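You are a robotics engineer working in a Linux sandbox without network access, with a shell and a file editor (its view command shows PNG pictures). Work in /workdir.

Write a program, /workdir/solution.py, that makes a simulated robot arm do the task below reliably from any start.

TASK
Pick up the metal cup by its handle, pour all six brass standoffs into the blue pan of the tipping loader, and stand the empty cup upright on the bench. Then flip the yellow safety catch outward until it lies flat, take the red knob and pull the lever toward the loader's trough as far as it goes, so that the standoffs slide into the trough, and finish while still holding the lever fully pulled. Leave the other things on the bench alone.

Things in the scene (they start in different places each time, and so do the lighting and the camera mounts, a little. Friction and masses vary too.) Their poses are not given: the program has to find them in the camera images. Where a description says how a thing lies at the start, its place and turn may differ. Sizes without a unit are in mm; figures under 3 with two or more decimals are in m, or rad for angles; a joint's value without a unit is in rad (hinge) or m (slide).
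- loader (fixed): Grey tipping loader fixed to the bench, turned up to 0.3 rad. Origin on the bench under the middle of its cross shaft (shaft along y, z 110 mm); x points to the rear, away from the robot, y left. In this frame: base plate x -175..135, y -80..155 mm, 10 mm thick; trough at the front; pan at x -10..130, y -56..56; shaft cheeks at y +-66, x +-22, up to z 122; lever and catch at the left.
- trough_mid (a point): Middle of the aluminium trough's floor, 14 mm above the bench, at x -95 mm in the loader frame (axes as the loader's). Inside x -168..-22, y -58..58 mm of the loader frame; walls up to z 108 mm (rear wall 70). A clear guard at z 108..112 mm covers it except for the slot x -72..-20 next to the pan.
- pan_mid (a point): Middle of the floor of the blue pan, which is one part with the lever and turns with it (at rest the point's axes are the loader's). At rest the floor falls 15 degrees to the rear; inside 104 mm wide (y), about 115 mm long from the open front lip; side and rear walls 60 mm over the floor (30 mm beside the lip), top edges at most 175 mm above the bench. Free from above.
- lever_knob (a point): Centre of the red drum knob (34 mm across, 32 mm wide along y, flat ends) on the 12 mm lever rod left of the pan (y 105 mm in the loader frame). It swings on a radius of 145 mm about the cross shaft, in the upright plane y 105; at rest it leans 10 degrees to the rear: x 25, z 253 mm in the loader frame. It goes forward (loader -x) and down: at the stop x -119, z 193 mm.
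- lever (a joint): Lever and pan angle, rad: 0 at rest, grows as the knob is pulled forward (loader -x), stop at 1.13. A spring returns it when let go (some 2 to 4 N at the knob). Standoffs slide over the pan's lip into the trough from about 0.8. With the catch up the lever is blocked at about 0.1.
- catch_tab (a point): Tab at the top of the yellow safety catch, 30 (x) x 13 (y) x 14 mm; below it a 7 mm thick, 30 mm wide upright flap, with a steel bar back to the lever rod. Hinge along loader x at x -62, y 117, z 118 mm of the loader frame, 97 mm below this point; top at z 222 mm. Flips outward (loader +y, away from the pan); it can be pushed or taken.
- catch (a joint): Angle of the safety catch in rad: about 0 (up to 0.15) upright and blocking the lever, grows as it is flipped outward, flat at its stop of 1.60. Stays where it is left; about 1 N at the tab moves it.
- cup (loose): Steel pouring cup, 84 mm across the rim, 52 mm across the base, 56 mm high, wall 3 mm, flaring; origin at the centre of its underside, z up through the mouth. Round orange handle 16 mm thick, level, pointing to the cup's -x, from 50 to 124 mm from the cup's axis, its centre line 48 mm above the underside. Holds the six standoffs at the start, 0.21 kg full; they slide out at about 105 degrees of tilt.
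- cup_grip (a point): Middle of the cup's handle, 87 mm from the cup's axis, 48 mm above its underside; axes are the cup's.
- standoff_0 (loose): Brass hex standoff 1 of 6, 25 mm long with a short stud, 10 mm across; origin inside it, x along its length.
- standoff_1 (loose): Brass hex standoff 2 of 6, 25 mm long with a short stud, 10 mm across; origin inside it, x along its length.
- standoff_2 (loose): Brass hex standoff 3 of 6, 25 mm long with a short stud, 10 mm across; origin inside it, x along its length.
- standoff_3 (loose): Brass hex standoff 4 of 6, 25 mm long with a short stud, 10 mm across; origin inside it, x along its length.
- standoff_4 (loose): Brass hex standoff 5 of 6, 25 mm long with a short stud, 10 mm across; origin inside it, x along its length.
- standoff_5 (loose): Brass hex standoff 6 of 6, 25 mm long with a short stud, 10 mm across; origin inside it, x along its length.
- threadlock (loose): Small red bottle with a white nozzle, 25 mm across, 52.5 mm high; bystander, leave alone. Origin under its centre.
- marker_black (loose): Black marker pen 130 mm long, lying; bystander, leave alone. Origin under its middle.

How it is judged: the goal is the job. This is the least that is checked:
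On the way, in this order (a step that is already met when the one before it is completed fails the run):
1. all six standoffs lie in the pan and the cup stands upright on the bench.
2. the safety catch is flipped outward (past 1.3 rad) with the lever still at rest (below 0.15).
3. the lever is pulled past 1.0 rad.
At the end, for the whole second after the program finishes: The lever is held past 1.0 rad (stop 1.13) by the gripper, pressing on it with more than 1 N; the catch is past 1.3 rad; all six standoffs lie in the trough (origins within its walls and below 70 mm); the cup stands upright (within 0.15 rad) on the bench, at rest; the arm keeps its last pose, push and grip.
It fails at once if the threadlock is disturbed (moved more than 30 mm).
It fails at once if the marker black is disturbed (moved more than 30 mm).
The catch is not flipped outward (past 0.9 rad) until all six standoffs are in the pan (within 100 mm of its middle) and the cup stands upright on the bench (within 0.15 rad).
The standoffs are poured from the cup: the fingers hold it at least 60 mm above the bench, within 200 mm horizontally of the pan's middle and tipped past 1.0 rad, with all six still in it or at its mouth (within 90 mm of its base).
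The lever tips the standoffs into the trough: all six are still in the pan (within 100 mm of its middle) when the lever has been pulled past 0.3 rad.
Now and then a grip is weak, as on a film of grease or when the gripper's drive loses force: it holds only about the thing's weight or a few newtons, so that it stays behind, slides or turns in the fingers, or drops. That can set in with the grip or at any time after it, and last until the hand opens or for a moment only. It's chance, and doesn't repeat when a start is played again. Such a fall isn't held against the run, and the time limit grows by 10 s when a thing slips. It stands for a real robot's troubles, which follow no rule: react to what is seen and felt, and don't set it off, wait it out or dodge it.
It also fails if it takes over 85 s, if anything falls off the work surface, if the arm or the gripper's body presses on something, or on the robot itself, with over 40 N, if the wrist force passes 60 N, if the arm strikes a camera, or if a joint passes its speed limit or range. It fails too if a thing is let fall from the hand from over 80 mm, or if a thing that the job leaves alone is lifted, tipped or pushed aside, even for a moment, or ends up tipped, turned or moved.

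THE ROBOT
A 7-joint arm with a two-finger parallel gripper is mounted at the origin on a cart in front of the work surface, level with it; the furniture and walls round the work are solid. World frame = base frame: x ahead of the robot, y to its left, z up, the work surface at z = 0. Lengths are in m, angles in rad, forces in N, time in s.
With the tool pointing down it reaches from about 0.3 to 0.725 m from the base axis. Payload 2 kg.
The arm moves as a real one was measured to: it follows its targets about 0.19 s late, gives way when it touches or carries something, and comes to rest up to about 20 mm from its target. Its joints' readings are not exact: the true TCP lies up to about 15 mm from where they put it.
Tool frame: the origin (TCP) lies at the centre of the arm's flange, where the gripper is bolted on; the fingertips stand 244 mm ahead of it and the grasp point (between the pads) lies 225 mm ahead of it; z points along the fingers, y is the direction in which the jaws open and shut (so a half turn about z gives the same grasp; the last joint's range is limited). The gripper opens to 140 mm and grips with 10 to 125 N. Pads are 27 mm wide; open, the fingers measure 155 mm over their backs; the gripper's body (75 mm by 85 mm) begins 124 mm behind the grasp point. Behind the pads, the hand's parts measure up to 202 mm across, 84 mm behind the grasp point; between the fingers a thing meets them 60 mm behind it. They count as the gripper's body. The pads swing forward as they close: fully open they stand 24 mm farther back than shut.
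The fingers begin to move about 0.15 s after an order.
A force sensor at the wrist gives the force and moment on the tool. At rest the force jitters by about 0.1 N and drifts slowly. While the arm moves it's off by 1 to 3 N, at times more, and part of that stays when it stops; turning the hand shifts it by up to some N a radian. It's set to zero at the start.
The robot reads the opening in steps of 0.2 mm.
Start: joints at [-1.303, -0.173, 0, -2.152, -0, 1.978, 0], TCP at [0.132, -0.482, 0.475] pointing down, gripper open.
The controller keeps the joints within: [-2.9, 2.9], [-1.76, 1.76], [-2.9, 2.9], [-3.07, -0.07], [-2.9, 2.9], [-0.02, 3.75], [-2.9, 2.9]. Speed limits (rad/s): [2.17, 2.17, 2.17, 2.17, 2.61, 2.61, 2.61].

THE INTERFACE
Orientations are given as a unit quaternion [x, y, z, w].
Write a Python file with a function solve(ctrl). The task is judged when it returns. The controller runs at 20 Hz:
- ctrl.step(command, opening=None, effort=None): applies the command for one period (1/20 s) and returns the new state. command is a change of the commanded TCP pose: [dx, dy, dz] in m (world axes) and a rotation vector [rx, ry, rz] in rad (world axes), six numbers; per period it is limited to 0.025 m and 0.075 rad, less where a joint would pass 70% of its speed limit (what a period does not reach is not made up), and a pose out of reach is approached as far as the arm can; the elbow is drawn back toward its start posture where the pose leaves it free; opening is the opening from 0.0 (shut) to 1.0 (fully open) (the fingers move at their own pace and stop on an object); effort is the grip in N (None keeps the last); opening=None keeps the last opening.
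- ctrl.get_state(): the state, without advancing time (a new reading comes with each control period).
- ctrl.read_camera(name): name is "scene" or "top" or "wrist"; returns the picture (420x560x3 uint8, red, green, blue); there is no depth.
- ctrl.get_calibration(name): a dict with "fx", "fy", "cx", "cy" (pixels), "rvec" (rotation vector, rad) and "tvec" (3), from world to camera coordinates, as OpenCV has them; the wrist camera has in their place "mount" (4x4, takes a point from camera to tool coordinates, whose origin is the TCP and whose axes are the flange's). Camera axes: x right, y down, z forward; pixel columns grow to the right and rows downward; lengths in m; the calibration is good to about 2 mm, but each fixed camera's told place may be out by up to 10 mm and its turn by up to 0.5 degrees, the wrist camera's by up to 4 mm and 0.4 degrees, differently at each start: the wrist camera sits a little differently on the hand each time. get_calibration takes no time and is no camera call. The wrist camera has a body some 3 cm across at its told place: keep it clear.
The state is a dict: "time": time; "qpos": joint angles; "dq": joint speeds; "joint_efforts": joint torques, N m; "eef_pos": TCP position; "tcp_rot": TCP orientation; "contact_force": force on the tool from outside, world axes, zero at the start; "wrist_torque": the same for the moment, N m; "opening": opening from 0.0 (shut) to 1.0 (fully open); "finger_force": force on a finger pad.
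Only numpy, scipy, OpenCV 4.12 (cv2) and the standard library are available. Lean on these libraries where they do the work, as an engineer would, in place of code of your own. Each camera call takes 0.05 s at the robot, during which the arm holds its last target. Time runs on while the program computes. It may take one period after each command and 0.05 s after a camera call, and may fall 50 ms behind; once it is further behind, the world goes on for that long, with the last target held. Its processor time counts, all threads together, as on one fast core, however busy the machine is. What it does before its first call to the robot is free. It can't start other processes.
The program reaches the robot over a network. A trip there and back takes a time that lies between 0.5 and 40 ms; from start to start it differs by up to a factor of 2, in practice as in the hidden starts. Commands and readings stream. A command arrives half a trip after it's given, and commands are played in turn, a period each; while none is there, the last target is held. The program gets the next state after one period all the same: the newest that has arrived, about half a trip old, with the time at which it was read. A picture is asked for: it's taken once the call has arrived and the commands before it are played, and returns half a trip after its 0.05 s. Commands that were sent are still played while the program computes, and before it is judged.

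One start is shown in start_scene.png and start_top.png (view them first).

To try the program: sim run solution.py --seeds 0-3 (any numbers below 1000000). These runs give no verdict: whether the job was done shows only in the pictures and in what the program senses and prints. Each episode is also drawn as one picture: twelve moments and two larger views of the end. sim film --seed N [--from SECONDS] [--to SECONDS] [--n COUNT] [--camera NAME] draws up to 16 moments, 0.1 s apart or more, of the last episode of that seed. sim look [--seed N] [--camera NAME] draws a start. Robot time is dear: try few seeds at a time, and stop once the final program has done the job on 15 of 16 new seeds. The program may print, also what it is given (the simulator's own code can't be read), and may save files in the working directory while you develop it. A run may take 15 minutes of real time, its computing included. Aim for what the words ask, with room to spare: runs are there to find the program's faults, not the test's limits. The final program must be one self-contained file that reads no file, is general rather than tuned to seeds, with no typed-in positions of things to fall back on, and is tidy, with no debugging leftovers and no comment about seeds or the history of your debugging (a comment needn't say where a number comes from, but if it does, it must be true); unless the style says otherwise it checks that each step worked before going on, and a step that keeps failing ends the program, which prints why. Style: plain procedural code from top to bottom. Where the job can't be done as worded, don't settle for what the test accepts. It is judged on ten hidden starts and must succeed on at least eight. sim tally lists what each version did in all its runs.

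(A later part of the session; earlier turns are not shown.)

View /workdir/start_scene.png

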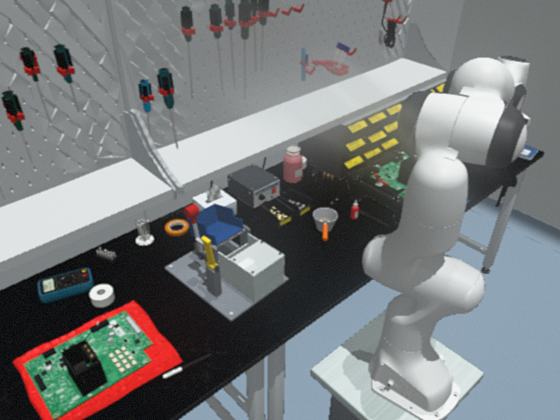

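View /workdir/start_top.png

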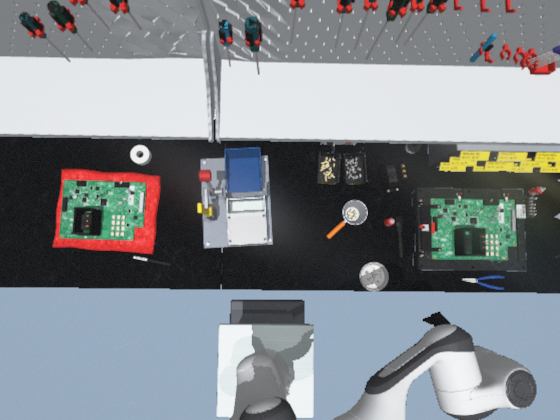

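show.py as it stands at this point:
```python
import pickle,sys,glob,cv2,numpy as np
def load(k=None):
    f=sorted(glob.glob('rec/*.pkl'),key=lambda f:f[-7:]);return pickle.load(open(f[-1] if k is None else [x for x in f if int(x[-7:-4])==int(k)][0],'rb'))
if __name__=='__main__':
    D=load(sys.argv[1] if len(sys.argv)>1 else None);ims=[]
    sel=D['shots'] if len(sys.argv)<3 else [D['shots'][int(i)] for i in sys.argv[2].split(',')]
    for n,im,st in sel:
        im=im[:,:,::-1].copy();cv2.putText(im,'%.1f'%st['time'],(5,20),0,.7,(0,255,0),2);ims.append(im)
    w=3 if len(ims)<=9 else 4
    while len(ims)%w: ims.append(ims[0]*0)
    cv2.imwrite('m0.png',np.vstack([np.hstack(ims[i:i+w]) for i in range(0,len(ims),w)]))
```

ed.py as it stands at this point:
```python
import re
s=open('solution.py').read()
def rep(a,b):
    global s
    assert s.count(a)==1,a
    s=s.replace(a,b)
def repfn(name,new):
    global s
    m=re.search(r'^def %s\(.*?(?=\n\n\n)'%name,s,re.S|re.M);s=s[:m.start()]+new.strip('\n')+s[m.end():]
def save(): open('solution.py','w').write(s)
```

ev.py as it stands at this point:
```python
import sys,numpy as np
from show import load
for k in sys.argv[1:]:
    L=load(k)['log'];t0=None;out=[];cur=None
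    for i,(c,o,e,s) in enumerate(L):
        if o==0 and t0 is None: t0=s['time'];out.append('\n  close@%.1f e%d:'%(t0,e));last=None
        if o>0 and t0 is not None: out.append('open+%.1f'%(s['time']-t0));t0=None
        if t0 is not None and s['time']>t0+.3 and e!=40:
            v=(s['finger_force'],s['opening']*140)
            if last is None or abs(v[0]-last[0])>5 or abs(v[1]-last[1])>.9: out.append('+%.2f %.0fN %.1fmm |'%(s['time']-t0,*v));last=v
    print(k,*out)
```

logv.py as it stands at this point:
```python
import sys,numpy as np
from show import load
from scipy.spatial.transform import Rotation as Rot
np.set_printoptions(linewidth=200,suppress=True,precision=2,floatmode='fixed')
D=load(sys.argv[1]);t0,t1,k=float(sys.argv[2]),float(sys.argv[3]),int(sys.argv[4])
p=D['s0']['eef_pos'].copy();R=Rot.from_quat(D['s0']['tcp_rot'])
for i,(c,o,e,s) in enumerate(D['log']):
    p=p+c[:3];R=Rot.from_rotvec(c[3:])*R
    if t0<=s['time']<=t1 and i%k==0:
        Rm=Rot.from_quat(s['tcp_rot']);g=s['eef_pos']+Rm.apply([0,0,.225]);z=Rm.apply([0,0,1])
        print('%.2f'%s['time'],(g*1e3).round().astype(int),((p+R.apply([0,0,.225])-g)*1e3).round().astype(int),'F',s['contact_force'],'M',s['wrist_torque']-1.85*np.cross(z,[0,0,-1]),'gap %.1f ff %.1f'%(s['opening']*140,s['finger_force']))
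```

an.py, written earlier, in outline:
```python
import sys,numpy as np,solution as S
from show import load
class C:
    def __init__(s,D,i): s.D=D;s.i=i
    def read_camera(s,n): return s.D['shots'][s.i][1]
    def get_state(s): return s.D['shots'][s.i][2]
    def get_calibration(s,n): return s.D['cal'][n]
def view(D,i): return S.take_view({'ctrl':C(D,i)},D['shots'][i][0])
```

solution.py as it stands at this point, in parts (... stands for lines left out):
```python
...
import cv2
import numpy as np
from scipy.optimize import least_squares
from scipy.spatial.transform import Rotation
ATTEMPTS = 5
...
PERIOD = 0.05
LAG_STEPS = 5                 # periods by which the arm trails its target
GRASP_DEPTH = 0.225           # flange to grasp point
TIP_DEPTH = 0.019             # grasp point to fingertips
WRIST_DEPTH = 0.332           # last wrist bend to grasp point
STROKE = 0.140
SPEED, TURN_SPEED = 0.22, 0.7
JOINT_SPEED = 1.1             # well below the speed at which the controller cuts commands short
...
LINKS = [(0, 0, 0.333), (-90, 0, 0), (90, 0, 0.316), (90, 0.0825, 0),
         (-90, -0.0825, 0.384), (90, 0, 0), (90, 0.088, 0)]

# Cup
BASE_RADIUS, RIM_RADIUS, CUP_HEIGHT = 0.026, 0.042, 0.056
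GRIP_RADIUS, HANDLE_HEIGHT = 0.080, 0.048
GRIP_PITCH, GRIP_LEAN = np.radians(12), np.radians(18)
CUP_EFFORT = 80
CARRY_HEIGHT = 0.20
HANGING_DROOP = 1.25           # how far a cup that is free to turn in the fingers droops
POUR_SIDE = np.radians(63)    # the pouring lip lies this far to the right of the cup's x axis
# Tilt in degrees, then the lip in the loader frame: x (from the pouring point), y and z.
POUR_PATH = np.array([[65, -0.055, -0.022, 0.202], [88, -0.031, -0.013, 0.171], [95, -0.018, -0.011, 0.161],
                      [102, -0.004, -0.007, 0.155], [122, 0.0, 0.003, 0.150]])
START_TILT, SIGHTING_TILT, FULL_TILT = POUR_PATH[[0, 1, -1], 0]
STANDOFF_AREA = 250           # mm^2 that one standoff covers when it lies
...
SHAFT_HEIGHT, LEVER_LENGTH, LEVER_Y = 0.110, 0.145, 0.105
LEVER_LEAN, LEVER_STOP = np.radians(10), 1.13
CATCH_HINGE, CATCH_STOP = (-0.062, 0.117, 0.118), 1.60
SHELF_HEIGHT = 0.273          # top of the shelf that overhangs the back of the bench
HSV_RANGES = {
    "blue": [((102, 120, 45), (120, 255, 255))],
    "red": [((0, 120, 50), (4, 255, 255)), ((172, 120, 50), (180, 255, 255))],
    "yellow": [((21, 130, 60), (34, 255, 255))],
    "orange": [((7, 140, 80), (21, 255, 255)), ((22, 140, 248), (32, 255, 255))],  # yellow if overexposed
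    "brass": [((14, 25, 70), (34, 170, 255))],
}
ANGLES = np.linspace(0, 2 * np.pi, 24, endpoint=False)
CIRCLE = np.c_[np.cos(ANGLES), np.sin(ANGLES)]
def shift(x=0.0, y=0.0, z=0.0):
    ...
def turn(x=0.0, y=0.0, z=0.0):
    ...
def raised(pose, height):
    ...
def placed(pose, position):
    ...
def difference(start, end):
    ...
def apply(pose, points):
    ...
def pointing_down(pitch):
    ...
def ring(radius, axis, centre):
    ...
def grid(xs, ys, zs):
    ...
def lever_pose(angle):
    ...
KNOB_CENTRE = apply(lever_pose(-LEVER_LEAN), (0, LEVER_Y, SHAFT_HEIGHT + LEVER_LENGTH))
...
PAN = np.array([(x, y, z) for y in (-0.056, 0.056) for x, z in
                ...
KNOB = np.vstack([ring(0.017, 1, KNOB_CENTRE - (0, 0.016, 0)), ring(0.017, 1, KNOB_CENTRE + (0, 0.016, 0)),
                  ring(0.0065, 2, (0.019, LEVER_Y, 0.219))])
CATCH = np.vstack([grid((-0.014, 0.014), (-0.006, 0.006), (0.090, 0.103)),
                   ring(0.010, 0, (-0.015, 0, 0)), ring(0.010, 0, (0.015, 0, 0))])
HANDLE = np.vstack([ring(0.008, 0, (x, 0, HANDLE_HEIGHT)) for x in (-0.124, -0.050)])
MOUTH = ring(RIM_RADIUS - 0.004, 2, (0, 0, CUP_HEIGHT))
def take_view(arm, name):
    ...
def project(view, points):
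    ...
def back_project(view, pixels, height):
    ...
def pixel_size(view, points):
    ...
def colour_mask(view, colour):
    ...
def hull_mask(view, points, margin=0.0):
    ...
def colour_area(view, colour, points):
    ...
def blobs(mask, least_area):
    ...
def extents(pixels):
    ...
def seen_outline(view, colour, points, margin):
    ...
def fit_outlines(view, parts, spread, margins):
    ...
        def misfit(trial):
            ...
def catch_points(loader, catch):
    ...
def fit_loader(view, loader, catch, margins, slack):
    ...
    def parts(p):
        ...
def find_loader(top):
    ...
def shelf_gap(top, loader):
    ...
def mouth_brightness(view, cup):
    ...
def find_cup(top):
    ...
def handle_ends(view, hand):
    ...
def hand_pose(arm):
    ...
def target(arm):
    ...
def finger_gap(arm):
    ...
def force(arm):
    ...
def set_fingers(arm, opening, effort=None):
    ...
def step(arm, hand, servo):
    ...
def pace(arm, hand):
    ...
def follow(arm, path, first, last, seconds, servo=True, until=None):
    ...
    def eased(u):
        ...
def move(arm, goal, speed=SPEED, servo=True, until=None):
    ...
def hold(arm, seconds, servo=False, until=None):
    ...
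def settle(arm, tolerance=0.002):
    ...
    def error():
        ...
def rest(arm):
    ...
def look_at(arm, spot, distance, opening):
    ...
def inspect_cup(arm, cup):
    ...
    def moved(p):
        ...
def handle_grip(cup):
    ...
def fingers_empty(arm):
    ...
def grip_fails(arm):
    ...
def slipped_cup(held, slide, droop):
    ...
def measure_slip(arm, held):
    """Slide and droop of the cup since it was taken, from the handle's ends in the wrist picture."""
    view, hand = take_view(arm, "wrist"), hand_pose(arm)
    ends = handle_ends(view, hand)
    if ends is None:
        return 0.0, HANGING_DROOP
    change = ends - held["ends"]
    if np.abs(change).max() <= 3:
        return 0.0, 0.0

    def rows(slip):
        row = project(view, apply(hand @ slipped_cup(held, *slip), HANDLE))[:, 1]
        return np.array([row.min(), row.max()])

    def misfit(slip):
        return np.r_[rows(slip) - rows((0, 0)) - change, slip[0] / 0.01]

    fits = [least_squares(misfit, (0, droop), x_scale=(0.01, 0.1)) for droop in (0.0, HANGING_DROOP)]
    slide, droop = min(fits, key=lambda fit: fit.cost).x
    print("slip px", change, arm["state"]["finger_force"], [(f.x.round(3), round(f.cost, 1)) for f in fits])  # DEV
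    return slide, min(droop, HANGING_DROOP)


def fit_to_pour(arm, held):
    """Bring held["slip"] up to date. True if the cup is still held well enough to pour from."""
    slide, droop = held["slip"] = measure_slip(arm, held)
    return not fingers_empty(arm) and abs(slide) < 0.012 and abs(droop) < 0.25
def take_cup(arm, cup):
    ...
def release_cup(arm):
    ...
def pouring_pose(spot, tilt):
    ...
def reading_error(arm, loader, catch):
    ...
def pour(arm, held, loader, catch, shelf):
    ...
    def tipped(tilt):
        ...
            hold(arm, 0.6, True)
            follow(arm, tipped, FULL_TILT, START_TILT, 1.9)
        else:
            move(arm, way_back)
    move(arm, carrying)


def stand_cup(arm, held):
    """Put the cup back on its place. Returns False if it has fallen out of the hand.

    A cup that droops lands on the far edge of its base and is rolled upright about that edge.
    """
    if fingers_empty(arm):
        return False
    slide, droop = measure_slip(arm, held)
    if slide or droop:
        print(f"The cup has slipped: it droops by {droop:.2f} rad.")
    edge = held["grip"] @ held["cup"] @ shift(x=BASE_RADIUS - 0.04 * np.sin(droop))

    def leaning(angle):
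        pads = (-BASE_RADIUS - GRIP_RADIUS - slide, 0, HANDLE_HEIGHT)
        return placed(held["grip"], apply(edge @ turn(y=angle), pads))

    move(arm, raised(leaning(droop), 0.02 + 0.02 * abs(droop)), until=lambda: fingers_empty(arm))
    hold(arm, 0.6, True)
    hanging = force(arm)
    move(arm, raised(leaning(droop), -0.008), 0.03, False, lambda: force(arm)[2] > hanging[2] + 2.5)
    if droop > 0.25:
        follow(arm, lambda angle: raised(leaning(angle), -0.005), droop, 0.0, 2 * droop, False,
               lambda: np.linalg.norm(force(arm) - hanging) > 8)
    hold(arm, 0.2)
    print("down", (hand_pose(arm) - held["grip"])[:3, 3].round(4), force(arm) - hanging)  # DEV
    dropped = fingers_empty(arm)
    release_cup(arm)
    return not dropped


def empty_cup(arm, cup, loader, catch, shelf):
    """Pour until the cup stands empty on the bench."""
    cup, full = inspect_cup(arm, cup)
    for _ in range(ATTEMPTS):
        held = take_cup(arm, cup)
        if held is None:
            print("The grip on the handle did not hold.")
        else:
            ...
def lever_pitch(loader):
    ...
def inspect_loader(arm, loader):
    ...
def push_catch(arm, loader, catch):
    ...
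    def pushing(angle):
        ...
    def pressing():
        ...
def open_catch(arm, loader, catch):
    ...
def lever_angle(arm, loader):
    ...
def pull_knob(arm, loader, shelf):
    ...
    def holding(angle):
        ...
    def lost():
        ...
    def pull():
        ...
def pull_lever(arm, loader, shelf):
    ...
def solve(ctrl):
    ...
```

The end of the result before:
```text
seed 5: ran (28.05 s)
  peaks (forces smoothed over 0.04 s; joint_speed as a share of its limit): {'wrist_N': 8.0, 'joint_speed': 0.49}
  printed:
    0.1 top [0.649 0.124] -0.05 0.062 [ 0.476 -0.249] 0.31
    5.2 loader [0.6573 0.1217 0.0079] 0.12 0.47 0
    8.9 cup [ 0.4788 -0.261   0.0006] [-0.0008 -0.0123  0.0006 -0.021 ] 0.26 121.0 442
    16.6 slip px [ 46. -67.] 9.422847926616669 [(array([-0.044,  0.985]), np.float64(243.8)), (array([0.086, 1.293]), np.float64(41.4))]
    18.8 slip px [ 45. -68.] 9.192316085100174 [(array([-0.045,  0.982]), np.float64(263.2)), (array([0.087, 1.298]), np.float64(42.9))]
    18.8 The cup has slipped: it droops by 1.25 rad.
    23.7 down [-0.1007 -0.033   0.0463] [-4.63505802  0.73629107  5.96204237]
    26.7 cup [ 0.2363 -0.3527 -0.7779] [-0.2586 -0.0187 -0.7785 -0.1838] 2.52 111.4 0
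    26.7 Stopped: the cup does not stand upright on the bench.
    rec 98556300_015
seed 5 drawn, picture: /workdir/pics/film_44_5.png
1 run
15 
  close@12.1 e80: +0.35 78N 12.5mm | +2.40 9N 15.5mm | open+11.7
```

```bash
cd /workdir; python3 show.py 15; sim film --seed 5 --from 14.2 --to 25 --n 16 --camera scene
```

View /workdir/m0.png

```text
picture: /workdir/pics/part_1_5.png
```

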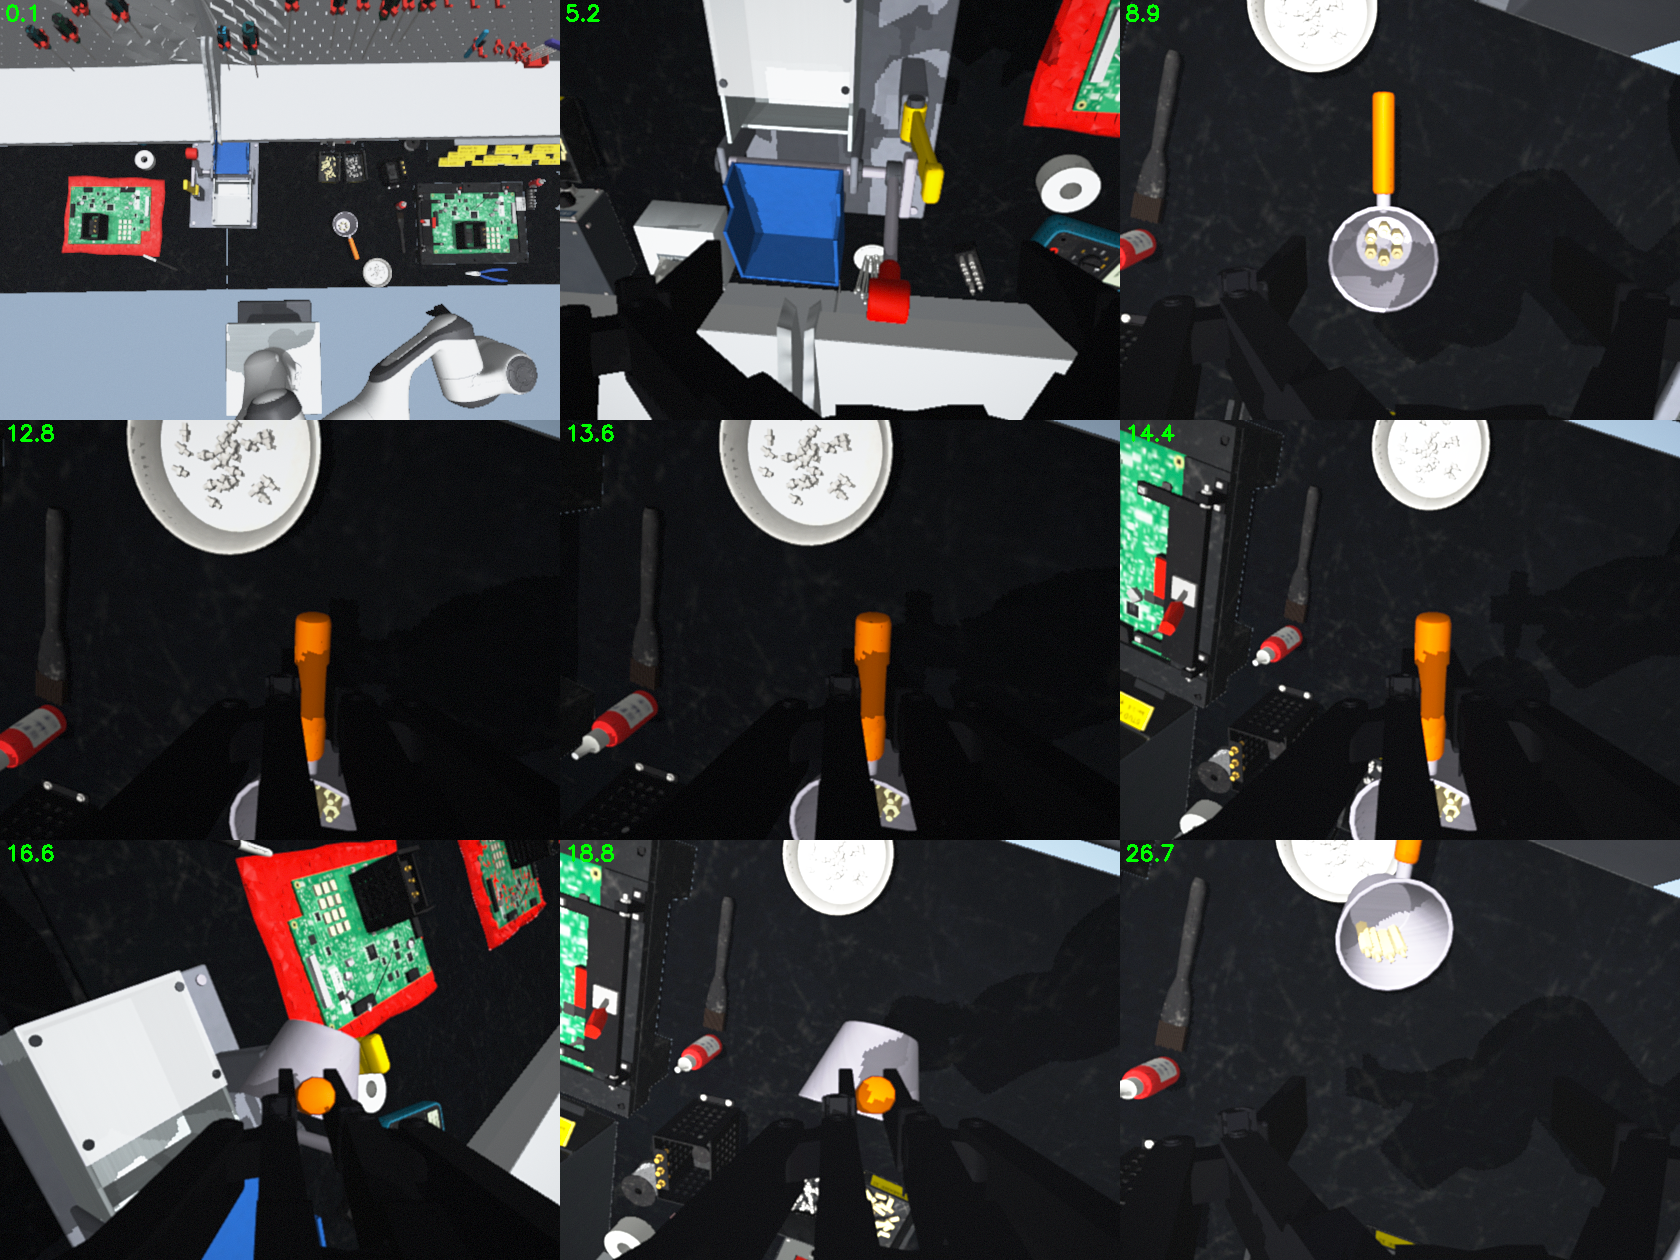

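```bash
cd /workdir; python3 - <<'E'
from ed import *
rep('slip[0] / 0.01]','slip[0] / 0.0015]')
rep('0.04 * np.sin(droop)','0.03 * np.sin(droop)')
save()
E
(cat solution.py wrap.py; sed 's/@D@/2.2/;s/@L@/15.5/' inj.py) > dev.py; sim run dev.py --seeds 5;  python3 ev.py 16; python3 show.py 16; python3 logv.py 16 19 26 4 | cut -c1-120
```

View /workdir/m0.png

```text
seed 5: ran (24.85 s)
  peaks (forces smoothed over 0.04 s; joint_speed as a share of its limit): {'wrist_N': 12.85, 'joint_speed': 0.47}
  printed:
    0.1 top [0.649 0.124] -0.05 0.062 [ 0.476 -0.249] 0.31
    5.2 loader [0.6573 0.1217 0.0079] 0.12 0.47 0
    8.9 cup [ 0.4788 -0.261   0.0006] [-0.0008 -0.0123  0.0006 -0.021 ] 0.26 121.0 442
    16.6 slip px [ 46. -67.] 9.422847926616669 [(array([-0.015,  0.937]), np.float64(376.0)), (array([0.04 , 1.363]), np.float64(657.4))]
    18.8 slip px [ 45. -68.] 9.192316085100174 [(array([-0.016,  0.933]), np.float64(406.2)), (array([0.041, 1.374]), np.float64(682.6))]
    18.8 The cup has slipped: it droops by 0.93 rad.
    21.2 down [0.0676 0.0125 0.0771] [-3.65407038  2.83745619 13.72933052]
    23.5 cup [ 0.4788 -0.261   0.0006] [0. 0. 0. 0.] inf 43.0 0
    23.5 Stopped: the cup does not stand upright on the bench.
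    rec 98556300_016
seed 5 drawn, picture: /workdir/pics/film_45_5.png
1 run
16 
  close@12.1 e80: +0.35 78N 12.5mm | +2.40 9N 15.5mm | open+9.2
19.18 [ 416 -274  230] [ 36   4 -56] F [-2.16 -1.21 -0.28] M [-0.10  0.40 -0.01] gap 15.5 ff 9.2
19.38 [ 442 -263  180] [ 25  -3 -32] F [-0.17 -0.66 -2.62] M [0.05 0.30 0.05] gap 15.5 ff 9.2
19.57 [ 456 -254  138] [ 19 -19   8] F [-0.29 -0.18 -4.02] M [0.20 0.36 0.07] gap 15.5 ff 9.2
19.77 [ 464 -261  134] [ 12 -16  20] F [-0.20 -0.75 -3.00] M [0.06 0.34 0.02] gap 15.5 ff 9.2
19.98 [ 473 -269  145] [-3 -3  5] F [-0.39 -1.80 -1.36] M [-0.11  0.17  0.02] gap 15.5 ff 9.2
20.18 [ 472 -269  144] [-2 -3  4] F [-0.85 -1.23 -1.93] M [0.03 0.32 0.02] gap 15.5 ff 9.2
20.38 [ 470 -268  142] [ 0 -4  0] F [-0.97 -1.13 -1.84] M [0.00 0.32 0.04] gap 15.5 ff 9.2
20.57 [ 467 -267  138] [ 3 -6 -4] F [-0.44 -1.03 -1.68] M [0.02 0.29 0.03] gap 15.5 ff 9.2
20.77 [ 466 -266  131] [ 4 -6 -6] F [-0.85 -1.28 -2.02] M [0.02 0.31 0.03] gap 15.5 ff 9.2
20.98 [ 467 -268  127] [  2  -5 -21] F [-3.34  0.23  5.13] M [0.22 0.59 0.04] gap 15.5 ff 10.1
21.18 [ 471 -271  126] [ -2  -2 -20] F [-4.02  0.84 12.62] M [-0.12  0.28  0.02] gap 15.5 ff 11.7
21.38 [ 471 -272  126] [ -3  -1 -20] F [-4.07  1.17 12.05] M [-0.05  0.32  0.02] gap 15.5 ff 11.8
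21.57 [ 466 -269  112] [ 2 -3 -6] F [-1.51 -0.64 -0.19] M [-0.09  0.18  0.02] gap 49.9 ff 0.0
21.77 [ 465 -268  104] [ 3 -4  2] F [-1.09 -1.19 -0.30] M [-0.10  0.14  0.02] gap 49.9 ff 0.0
21.98 [ 465 -268  103] [ 2 -1 13] F [-1.07 -1.18 -0.20] M [-0.13  0.12  0.02] gap 49.9 ff 0.0
22.18 [ 467 -267  108] [-9  5 36] F [-0.39 -0.98 -1.47] M [-0.10  0.09  0.04] gap 49.9 ff 0.0
22.38 [ 465 -268  131] [-13  10  26] F [-0.59 -0.82  0.79] M [-0.18 -0.02  0.05] gap 49.9 ff 0.0
22.57 [ 450 -261  147] [ 1  5 23] F [-1.48 -1.28 -0.20] M [-0.09  0.20  0.02] gap 93.3 ff 0.0
22.77 [ 444 -256  166] [ 9 -3 18] F [-1.10 -0.78 -0.02] M [-0.08  0.12  0.04] gap 119.9 ff 0.0
22.98 [ 443 -255  185] [12 -6  5] F [-0.76 -0.92 -0.30] M [-0.13  0.06  0.05] gap 119.9 ff 0.0
23.18 [ 451 -260  192] [ 4  0 -2] F [-0.30 -1.91  0.86] M [-0.26 -0.06  0.06] gap 119.9 ff 0.0
23.38 [ 453 -262  185] [1 1 5] F [-0.56 -1.68  0.20] M [-0.20  0.02  0.06] gap 119.9 ff 0.0
```

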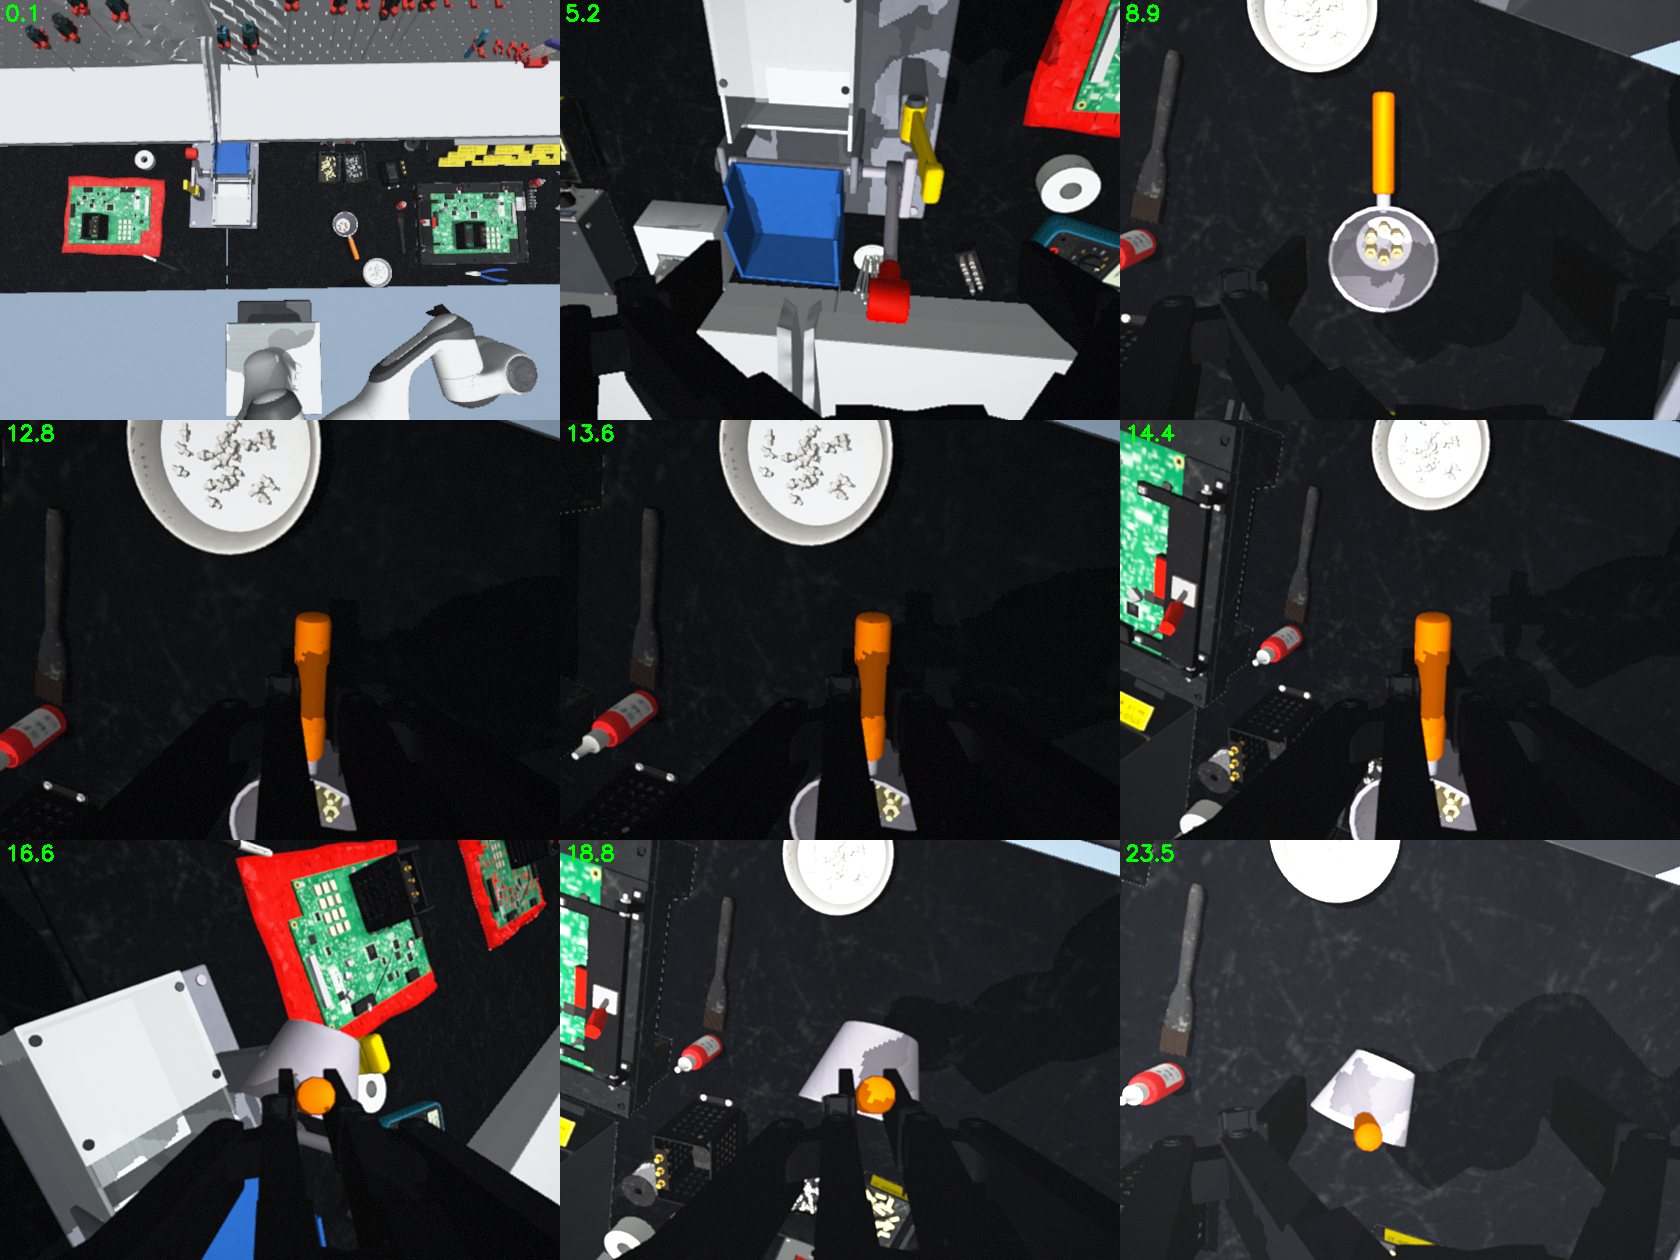

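```bash
cd /workdir; python3 - <<'E'
from ed import *
rep('''    fits = [least_squares(misfit, (0, droop), x_scale=(0.01, 0.1)) for droop in (0.0, HANGING_DROOP)]
    slide, droop = min(fits, key=lambda fit: fit.cost).x
    print("slip px", change, arm["state"]["finger_force"], [(f.x.round(3), round(f.cost, 1)) for f in fits])  # DEV
    return slide, min(droop, HANGING_DROOP)
''','''    slide, droop = least_squares(misfit, (0, 0), x_scale=(0.01, 0.1)).x
    print("slip px", change, arm["state"]["finger_force"], slide, droop)  # DEV
    return slide, droop
''')
rep('HANGING_DROOP = 1.25           #','HANGING_DROOP = 1.15          #')
repfn('stand_cup','''
def stand_cup(arm, held):
    """Put the cup back on its place. Returns False if it has fallen out of the hand.

    A cup that droops lands on the far edge of its base and is rolled upright about that edge.
    """
    if fingers_empty(arm):
        return False
    slide, droop = measure_slip(arm, held)
    if slide or droop:
        print(f"The cup has slipped: it droops by {droop:.2f} rad.")
    edge = held["grip"] @ held["cup"] @ shift(x=BASE_RADIUS - 0.03 * np.sin(droop))

    def leaning(angle):
        pads = apply(edge @ turn(y=angle), (-BASE_RADIUS - GRIP_RADIUS, 0, HANDLE_HEIGHT))
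        return placed(held["grip"], pads)

    move(arm, raised(leaning(droop), 0.02 + 0.03 * abs(droop)), until=lambda: fingers_empty(arm))
    hold(arm, 0.6, True)
    hanging = force(arm)
    move(arm, raised(leaning(droop), -0.008), 0.025, False, lambda: force(arm)[2] > hanging[2] + 2.5)
    if droop > 0.25:
        # Starting from a steeper angle than was seen draws the cup back before it is pressed down.
        steepest = min(droop + 0.2, HANGING_DROOP)
        touch = target(arm)[:3, 3] - leaning(steepest)[:3, 3]
        follow(arm, lambda angle: shift(*(touch * (1, 1, angle / steepest))) @ leaning(angle),
               steepest, 0.0, 2 * steepest, False, lambda: np.linalg.norm(force(arm) - hanging) > 14)
    hold(arm, 0.3)
    print("down", (hand_pose(arm) - held["grip"])[:3, 3].round(4), force(arm) - hanging)  # DEV
    dropped = fingers_empty(arm)
    release_cup(arm)
    return not dropped
''')
save()
E
(cat solution.py wrap.py; sed 's/@D@/2.2/;s/@L@/15.5/' inj.py) > dev.py; sim run dev.py --seeds 5;  python3 ev.py 17; python3 show.py 17; python3 logv.py 17 20 26 4 | cut -c1-120
```

View /workdir/m0.png

```text
seed 5: ran (54.66 s, 0.06 s of it while the program computed)
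  peaks (forces smoothed over 0.04 s; joint_speed as a share of its limit): {'wrist_N': 7.23, 'joint_speed': 0.55}
  printed:
    0.1 top [0.649 0.124] -0.05 0.062 [ 0.476 -0.249] 0.31
    5.2 loader [0.6573 0.1217 0.0079] 0.12 0.47 0
    8.9 cup [ 0.4788 -0.261   0.0006] [-0.0008 -0.0123  0.0006 -0.021 ] 0.26 121.0 442
    16.6 slip px [ 46. -67.] 9.422847926616669 -0.014817983006052839 0.9371469057819927
    18.8 slip px [ 45. -68.] 9.192316085100174 -0.015684961196397267 0.9327909978251887
    18.8 The cup has slipped: it droops by 0.93 rad.
    24.2 down [-0.0412 -0.0212  0.0134] [ 0.5594325  -0.66776721  1.27136253]
    27.1 cup [ 0.4343 -0.2912 -0.0028] [-0.0513 -0.0163 -0.0034 -0.0568] 0.28 136.0 338
    36.6 sight [-0.0095 -0.0046 -0.0035] 0.37
    46.7 down [-0.0029 -0.0038 -0.0007] [-3.42332911  3.05928953  6.09604615]
    49.3 cup [ 0.4328 -0.2951 -0.003 ] [-0.0024 -0.0035 -0.0002 -0.0318] 0.39 98.0 0
    53.3 loader [0.6573 0.1216 0.0084] 0.12 0.56 686
    53.3 Stopped: the cup is empty, but the standoffs are not all in the pan.
    rec 98556300_017
seed 5 drawn, picture: /workdir/pics/film_46_5.png
1 run
17 
  close@12.1 e80: +0.35 78N 12.5mm | +2.40 9N 15.5mm | open+12.2 
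  close@30.4 e80: +0.35 78N 12.8mm | open+16.3
20.18 [ 464 -272  166] [-3 -4  4] F [-0.99 -1.27 -2.05] M [0.02 0.33 0.03] gap 15.5 ff 9.2
20.38 [ 462 -272  165] [-1 -4  1] F [-1.03 -1.12 -1.92] M [-0.00  0.32  0.04] gap 15.5 ff 9.2
20.57 [ 460 -271  162] [ 1 -5 -2] F [-0.44 -1.09 -1.76] M [0.01 0.29 0.02] gap 15.5 ff 9.2
20.77 [ 457 -270  156] [ 4 -6 -3] F [-0.88 -1.32 -1.97] M [0.02 0.33 0.03] gap 15.5 ff 9.2
20.98 [ 457 -270  150] [ 4 -7 -3] F [-1.10 -1.30 -1.60] M [0.01 0.32 0.04] gap 15.5 ff 9.2
21.18 [ 457 -269  142] [ 4 -7 -3] F [-0.44 -1.47 -1.14] M [-0.00  0.29  0.03] gap 15.5 ff 9.2
21.38 [ 457 -270  135] [ 4 -6 -3] F [-0.50 -0.60 -1.42] M [0.02 0.30 0.03] gap 15.5 ff 9.2
21.57 [ 457 -270  128] [ 4 -6 -2] F [-1.64 -0.67 -0.68] M [0.01 0.35 0.02] gap 15.5 ff 9.3
21.77 [ 458 -271  127] [ 2 -6 -3] F [-2.98  0.03  3.64] M [0.17 0.61 0.01] gap 15.5 ff 9.9
21.98 [ 458 -271  127] [-5 -7 -3] F [-2.55  0.90  4.38] M [0.43 0.39 0.12] gap 15.5 ff 10.1
22.18 [ 457 -273  127] [-14  -9  -4] F [-1.81  2.01  5.75] M [ 0.69 -0.04  0.26] gap 15.5 ff 10.5
22.38 [ 453 -276  126] [-23 -10  -6] F [-0.21  0.49  4.64] M [ 0.02 -0.54  0.18] gap 15.5 ff 9.8
22.57 [ 440 -283  122] [-26  -6  -8] F [-0.17 -1.36  3.05] M [-0.27 -0.45  0.08] gap 15.5 ff 9.1
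22.77 [ 424 -291  115] [-24  -4  -9] F [-0.39 -1.38  2.39] M [-0.41 -0.40 -0.01] gap 15.5 ff 8.5
22.98 [ 408 -296  106] [-21  -2 -10] F [-0.50 -1.58  1.07] M [-0.46 -0.29 -0.06] gap 15.5 ff 8.1
23.18 [ 394 -298   96] [-17  -4 -11] F [-0.21 -1.62  0.08] M [-0.38 -0.39 -0.02] gap 15.5 ff 7.7
23.38 [ 382 -298   87] [-13  -5 -13] F [-0.11 -1.81  0.26] M [-0.29 -0.32 -0.00] gap 15.5 ff 7.5
23.57 [ 373 -300   78] [ -9  -5 -12] F [-0.31 -1.86 -0.11] M [-0.29 -0.31 -0.02] gap 15.5 ff 7.5
23.77 [ 366 -302   69] [-5 -3 -9] F [-0.09 -1.77 -0.50] M [-0.32 -0.32 -0.05] gap 15.5 ff 7.6
23.98 [ 363 -305   64] [-2 -1 -4] F [-0.18 -1.84 -0.48] M [-0.32 -0.30 -0.06] gap 15.5 ff 7.6
24.18 [ 362 -305   62] [-1 -1 -2] F [-0.59 -1.89  0.29] M [-0.32 -0.24 -0.06] gap 15.5 ff 7.7
24.38 [ 362 -305   62] [-1 -1 -3] F [-0.25 -1.74 -0.35] M [-0.25 -0.29 -0.01] gap 15.5 ff 7.5
24.57 [ 360 -304   61] [ 1 -2 -1] F [-1.22 -1.18 -0.46] M [-0.10  0.14  0.03] gap 49.9 ff 0.0
24.77 [ 360 -304   60] [ 1 -2  0] F [-0.84 -1.32 -0.39] M [-0.12  0.12  0.03] gap 49.9 ff 0.0
24.98 [ 359 -304   60] [-2  5  5] F [-0.74 -1.98  0.21] M [-0.19  0.07  0.02] gap 49.9 ff 0.0
25.18 [ 360 -299   60] [-11   6  34] F [-0.27 -1.41 -1.68] M [-0.10  0.11  0.04] gap 49.9 ff 0.0
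25.38 [ 359 -296   81] [-14   5  37] F [-0.61 -1.06 -0.44] M [-0.13  0.06  0.02] gap 49.9 ff 0.0
25.57 [ 354 -292  107] [-10   1  44] F [-0.62 -0.90 -0.67] M [-0.10  0.14  0.02] gap 49.9 ff 0.0
25.77 [ 352 -288  140] [ 0  0 20] F [-1.51 -1.77  1.53] M [-0.19  0.12  0.03] gap 49.9 ff 0.0
25.98 [ 352 -282  155] [32  2 16] F [-2.38 -1.33 -0.86] M [-0.11  0.29  0.01] gap 93.3 ff 0.0
```

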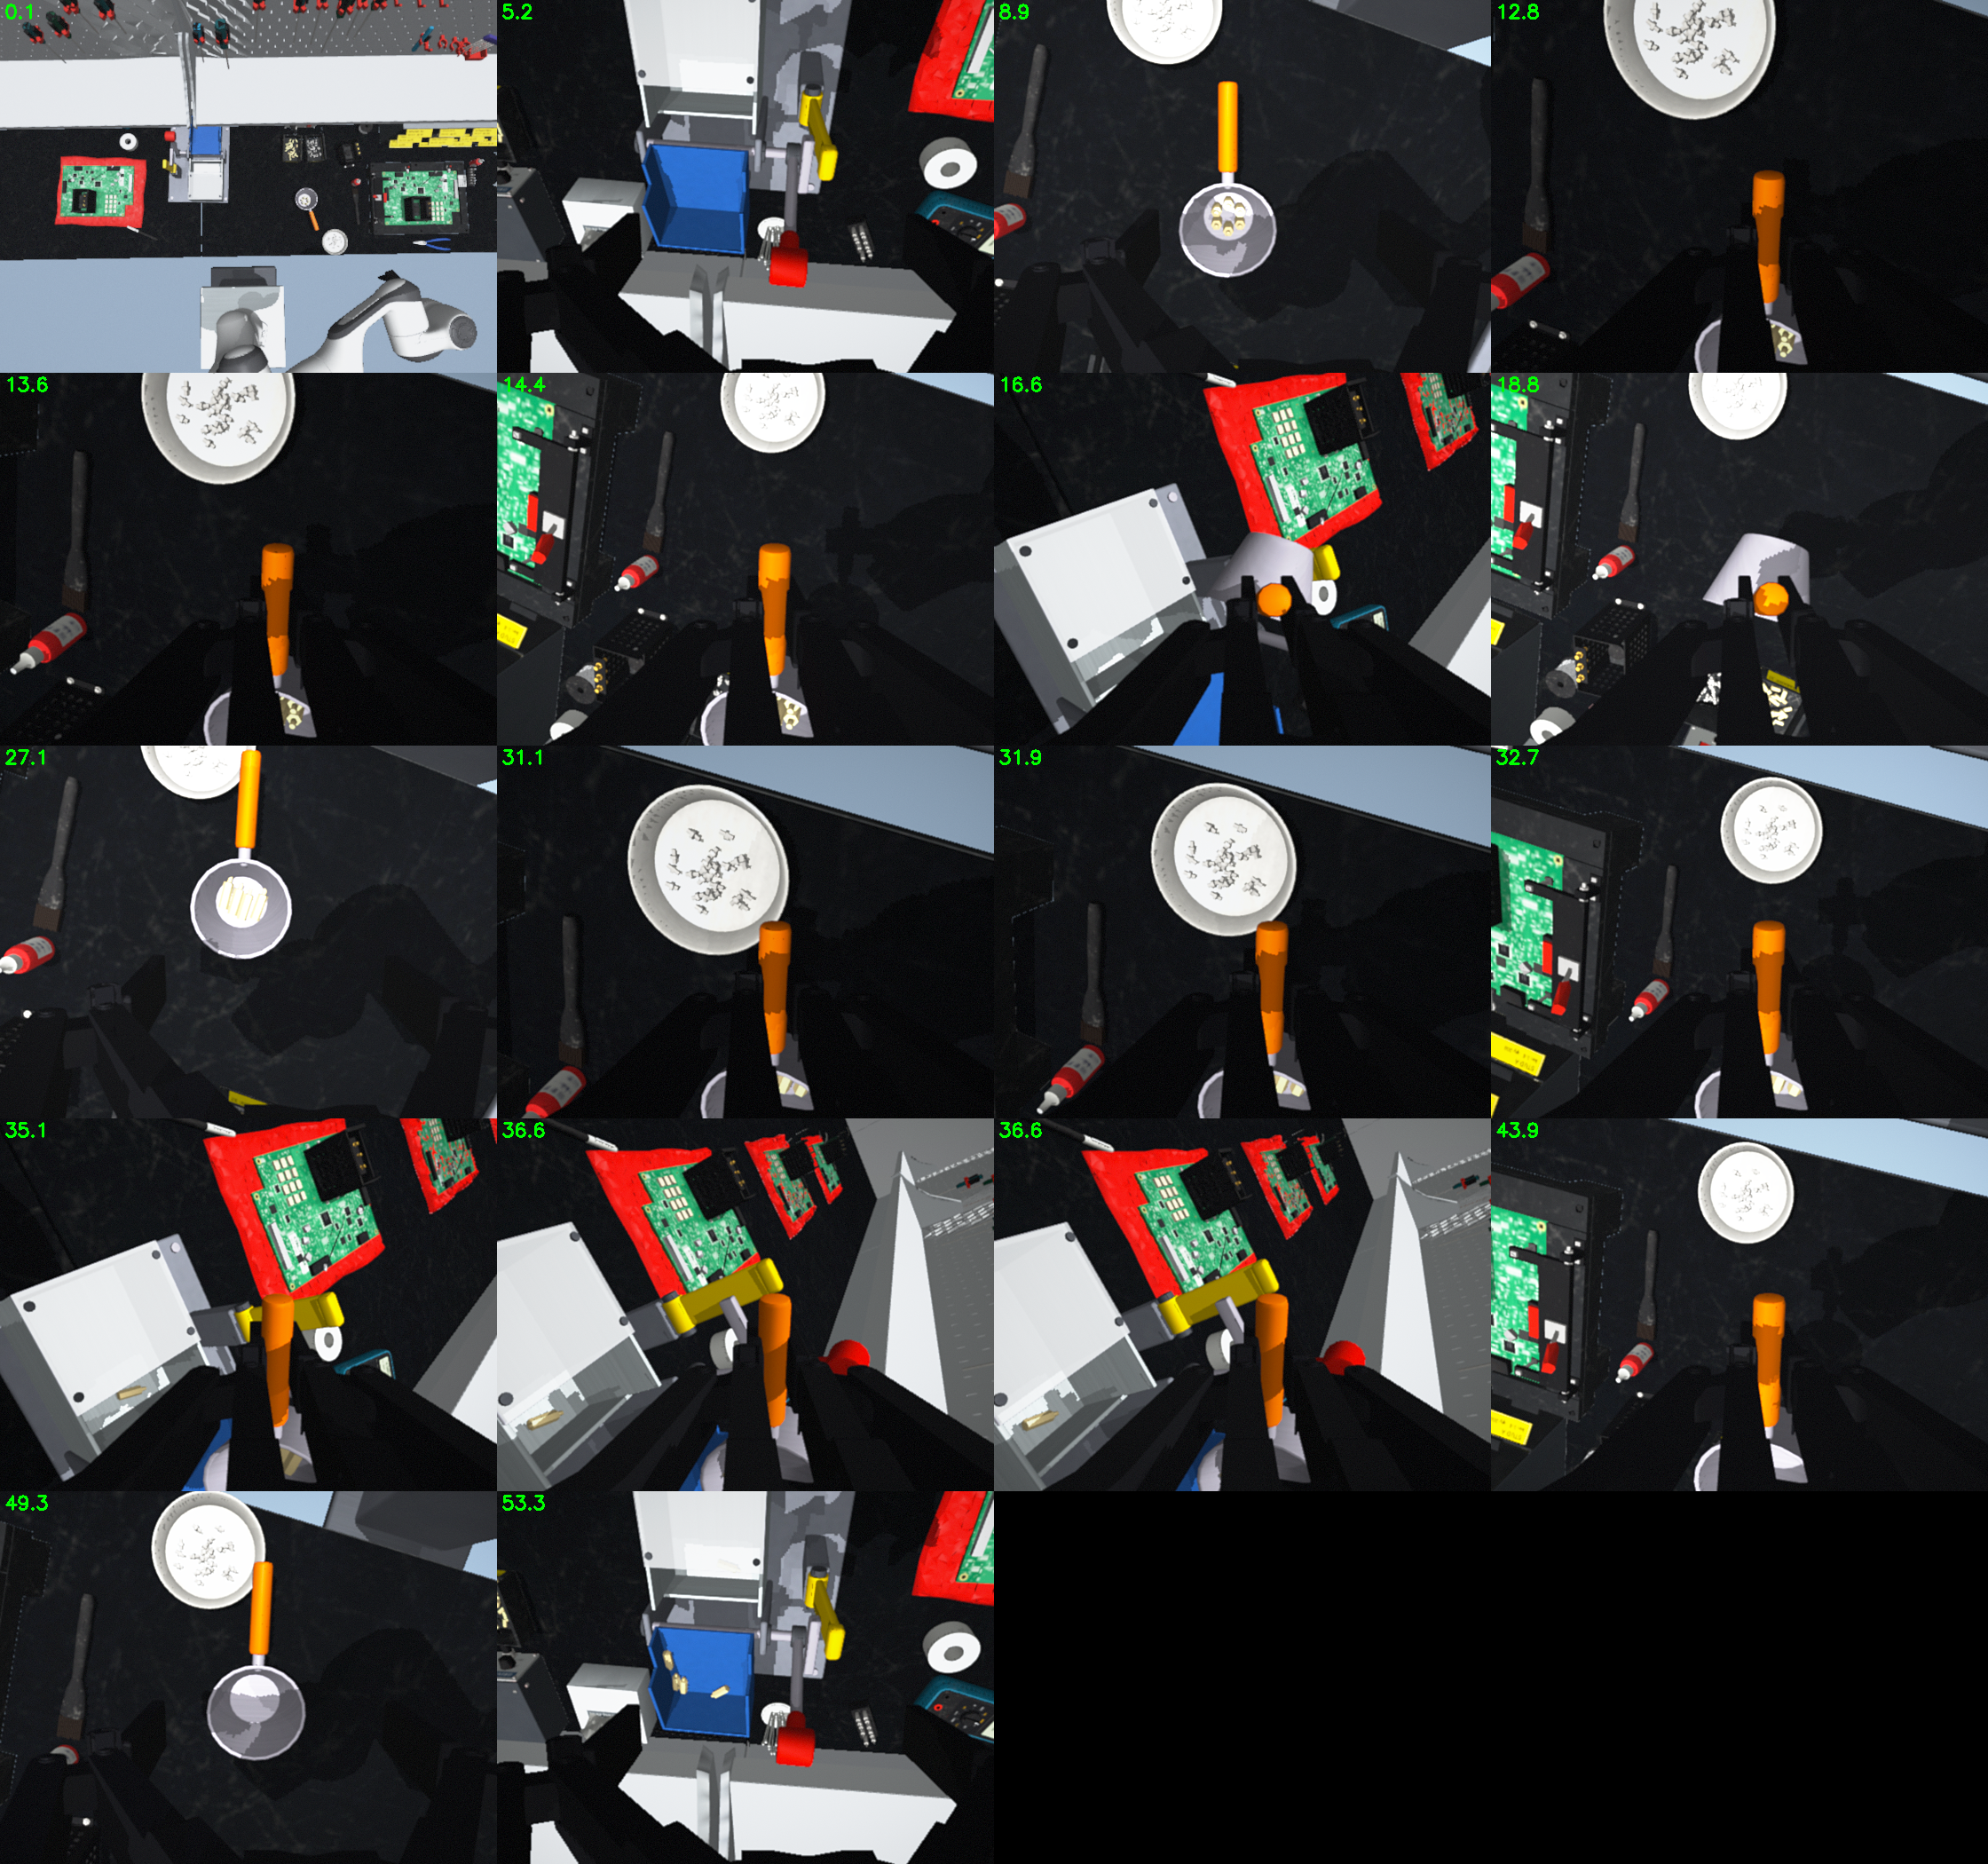

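```bash
cd /workdir; cat > an4.py <<'E'
from an import *
import cv2
T=S.grid((-.168,-.03),(-.056,.056),[.02])
for k in (5,7,9,10,11,12,13,14):
    D=load(k);idx=[i for i,s in enumerate(D['shots']) if s[0]=='wrist'];op=[i for i in idx if D['shots'][i][2]['opening']>.95]
    L=S.find_loader(view(D,0));L,_,_=S.fit_loader(view(D,op[0]),L,.05,(.04,.015,.006),.01);o=[]
    for i in (op[0],idx[-1]):
        v=view(D,i);rgb=cv2.cvtColor(v['hsv'],cv2.COLOR_HSV2RGB).astype(np.float32);y=cv2.GaussianBlur(rgb@np.float32([.5,.5,-1]),(0,0),1.5)
        m=(S.hull_mask(v,S.apply(L,T))>0)&(v['hsv'][:,:,2]>120);y=y[m]-np.median(y[m]);o.append([int((y>t).sum()*(1e3*S.pixel_size(v,S.apply(L,T)))**2) for t in(2,3,4,6)])
    print(k,o)
E
python3 an4.py
```

```text
5 [[1573, 1413, 45, 0], [3062, 2667, 1251, 740]]
7 [[6, 0, 0, 0], [1796, 1565, 1346, 732]]
9 [[0, 0, 0, 0], [1634, 1493, 1347, 1017]]
10 [[0, 0, 0, 0], [1806, 1621, 1435, 957]]
11 [[395, 0, 0, 0], [2291, 2072, 1897, 1595]]
12 [[195, 0, 0, 0], [1941, 1751, 1581, 1247]]
13 [[843, 0, 0, 0], [2291, 1782, 1574, 1170]]
14 [[2890, 137, 0, 0], [2296, 1819, 1655, 1307]]
```

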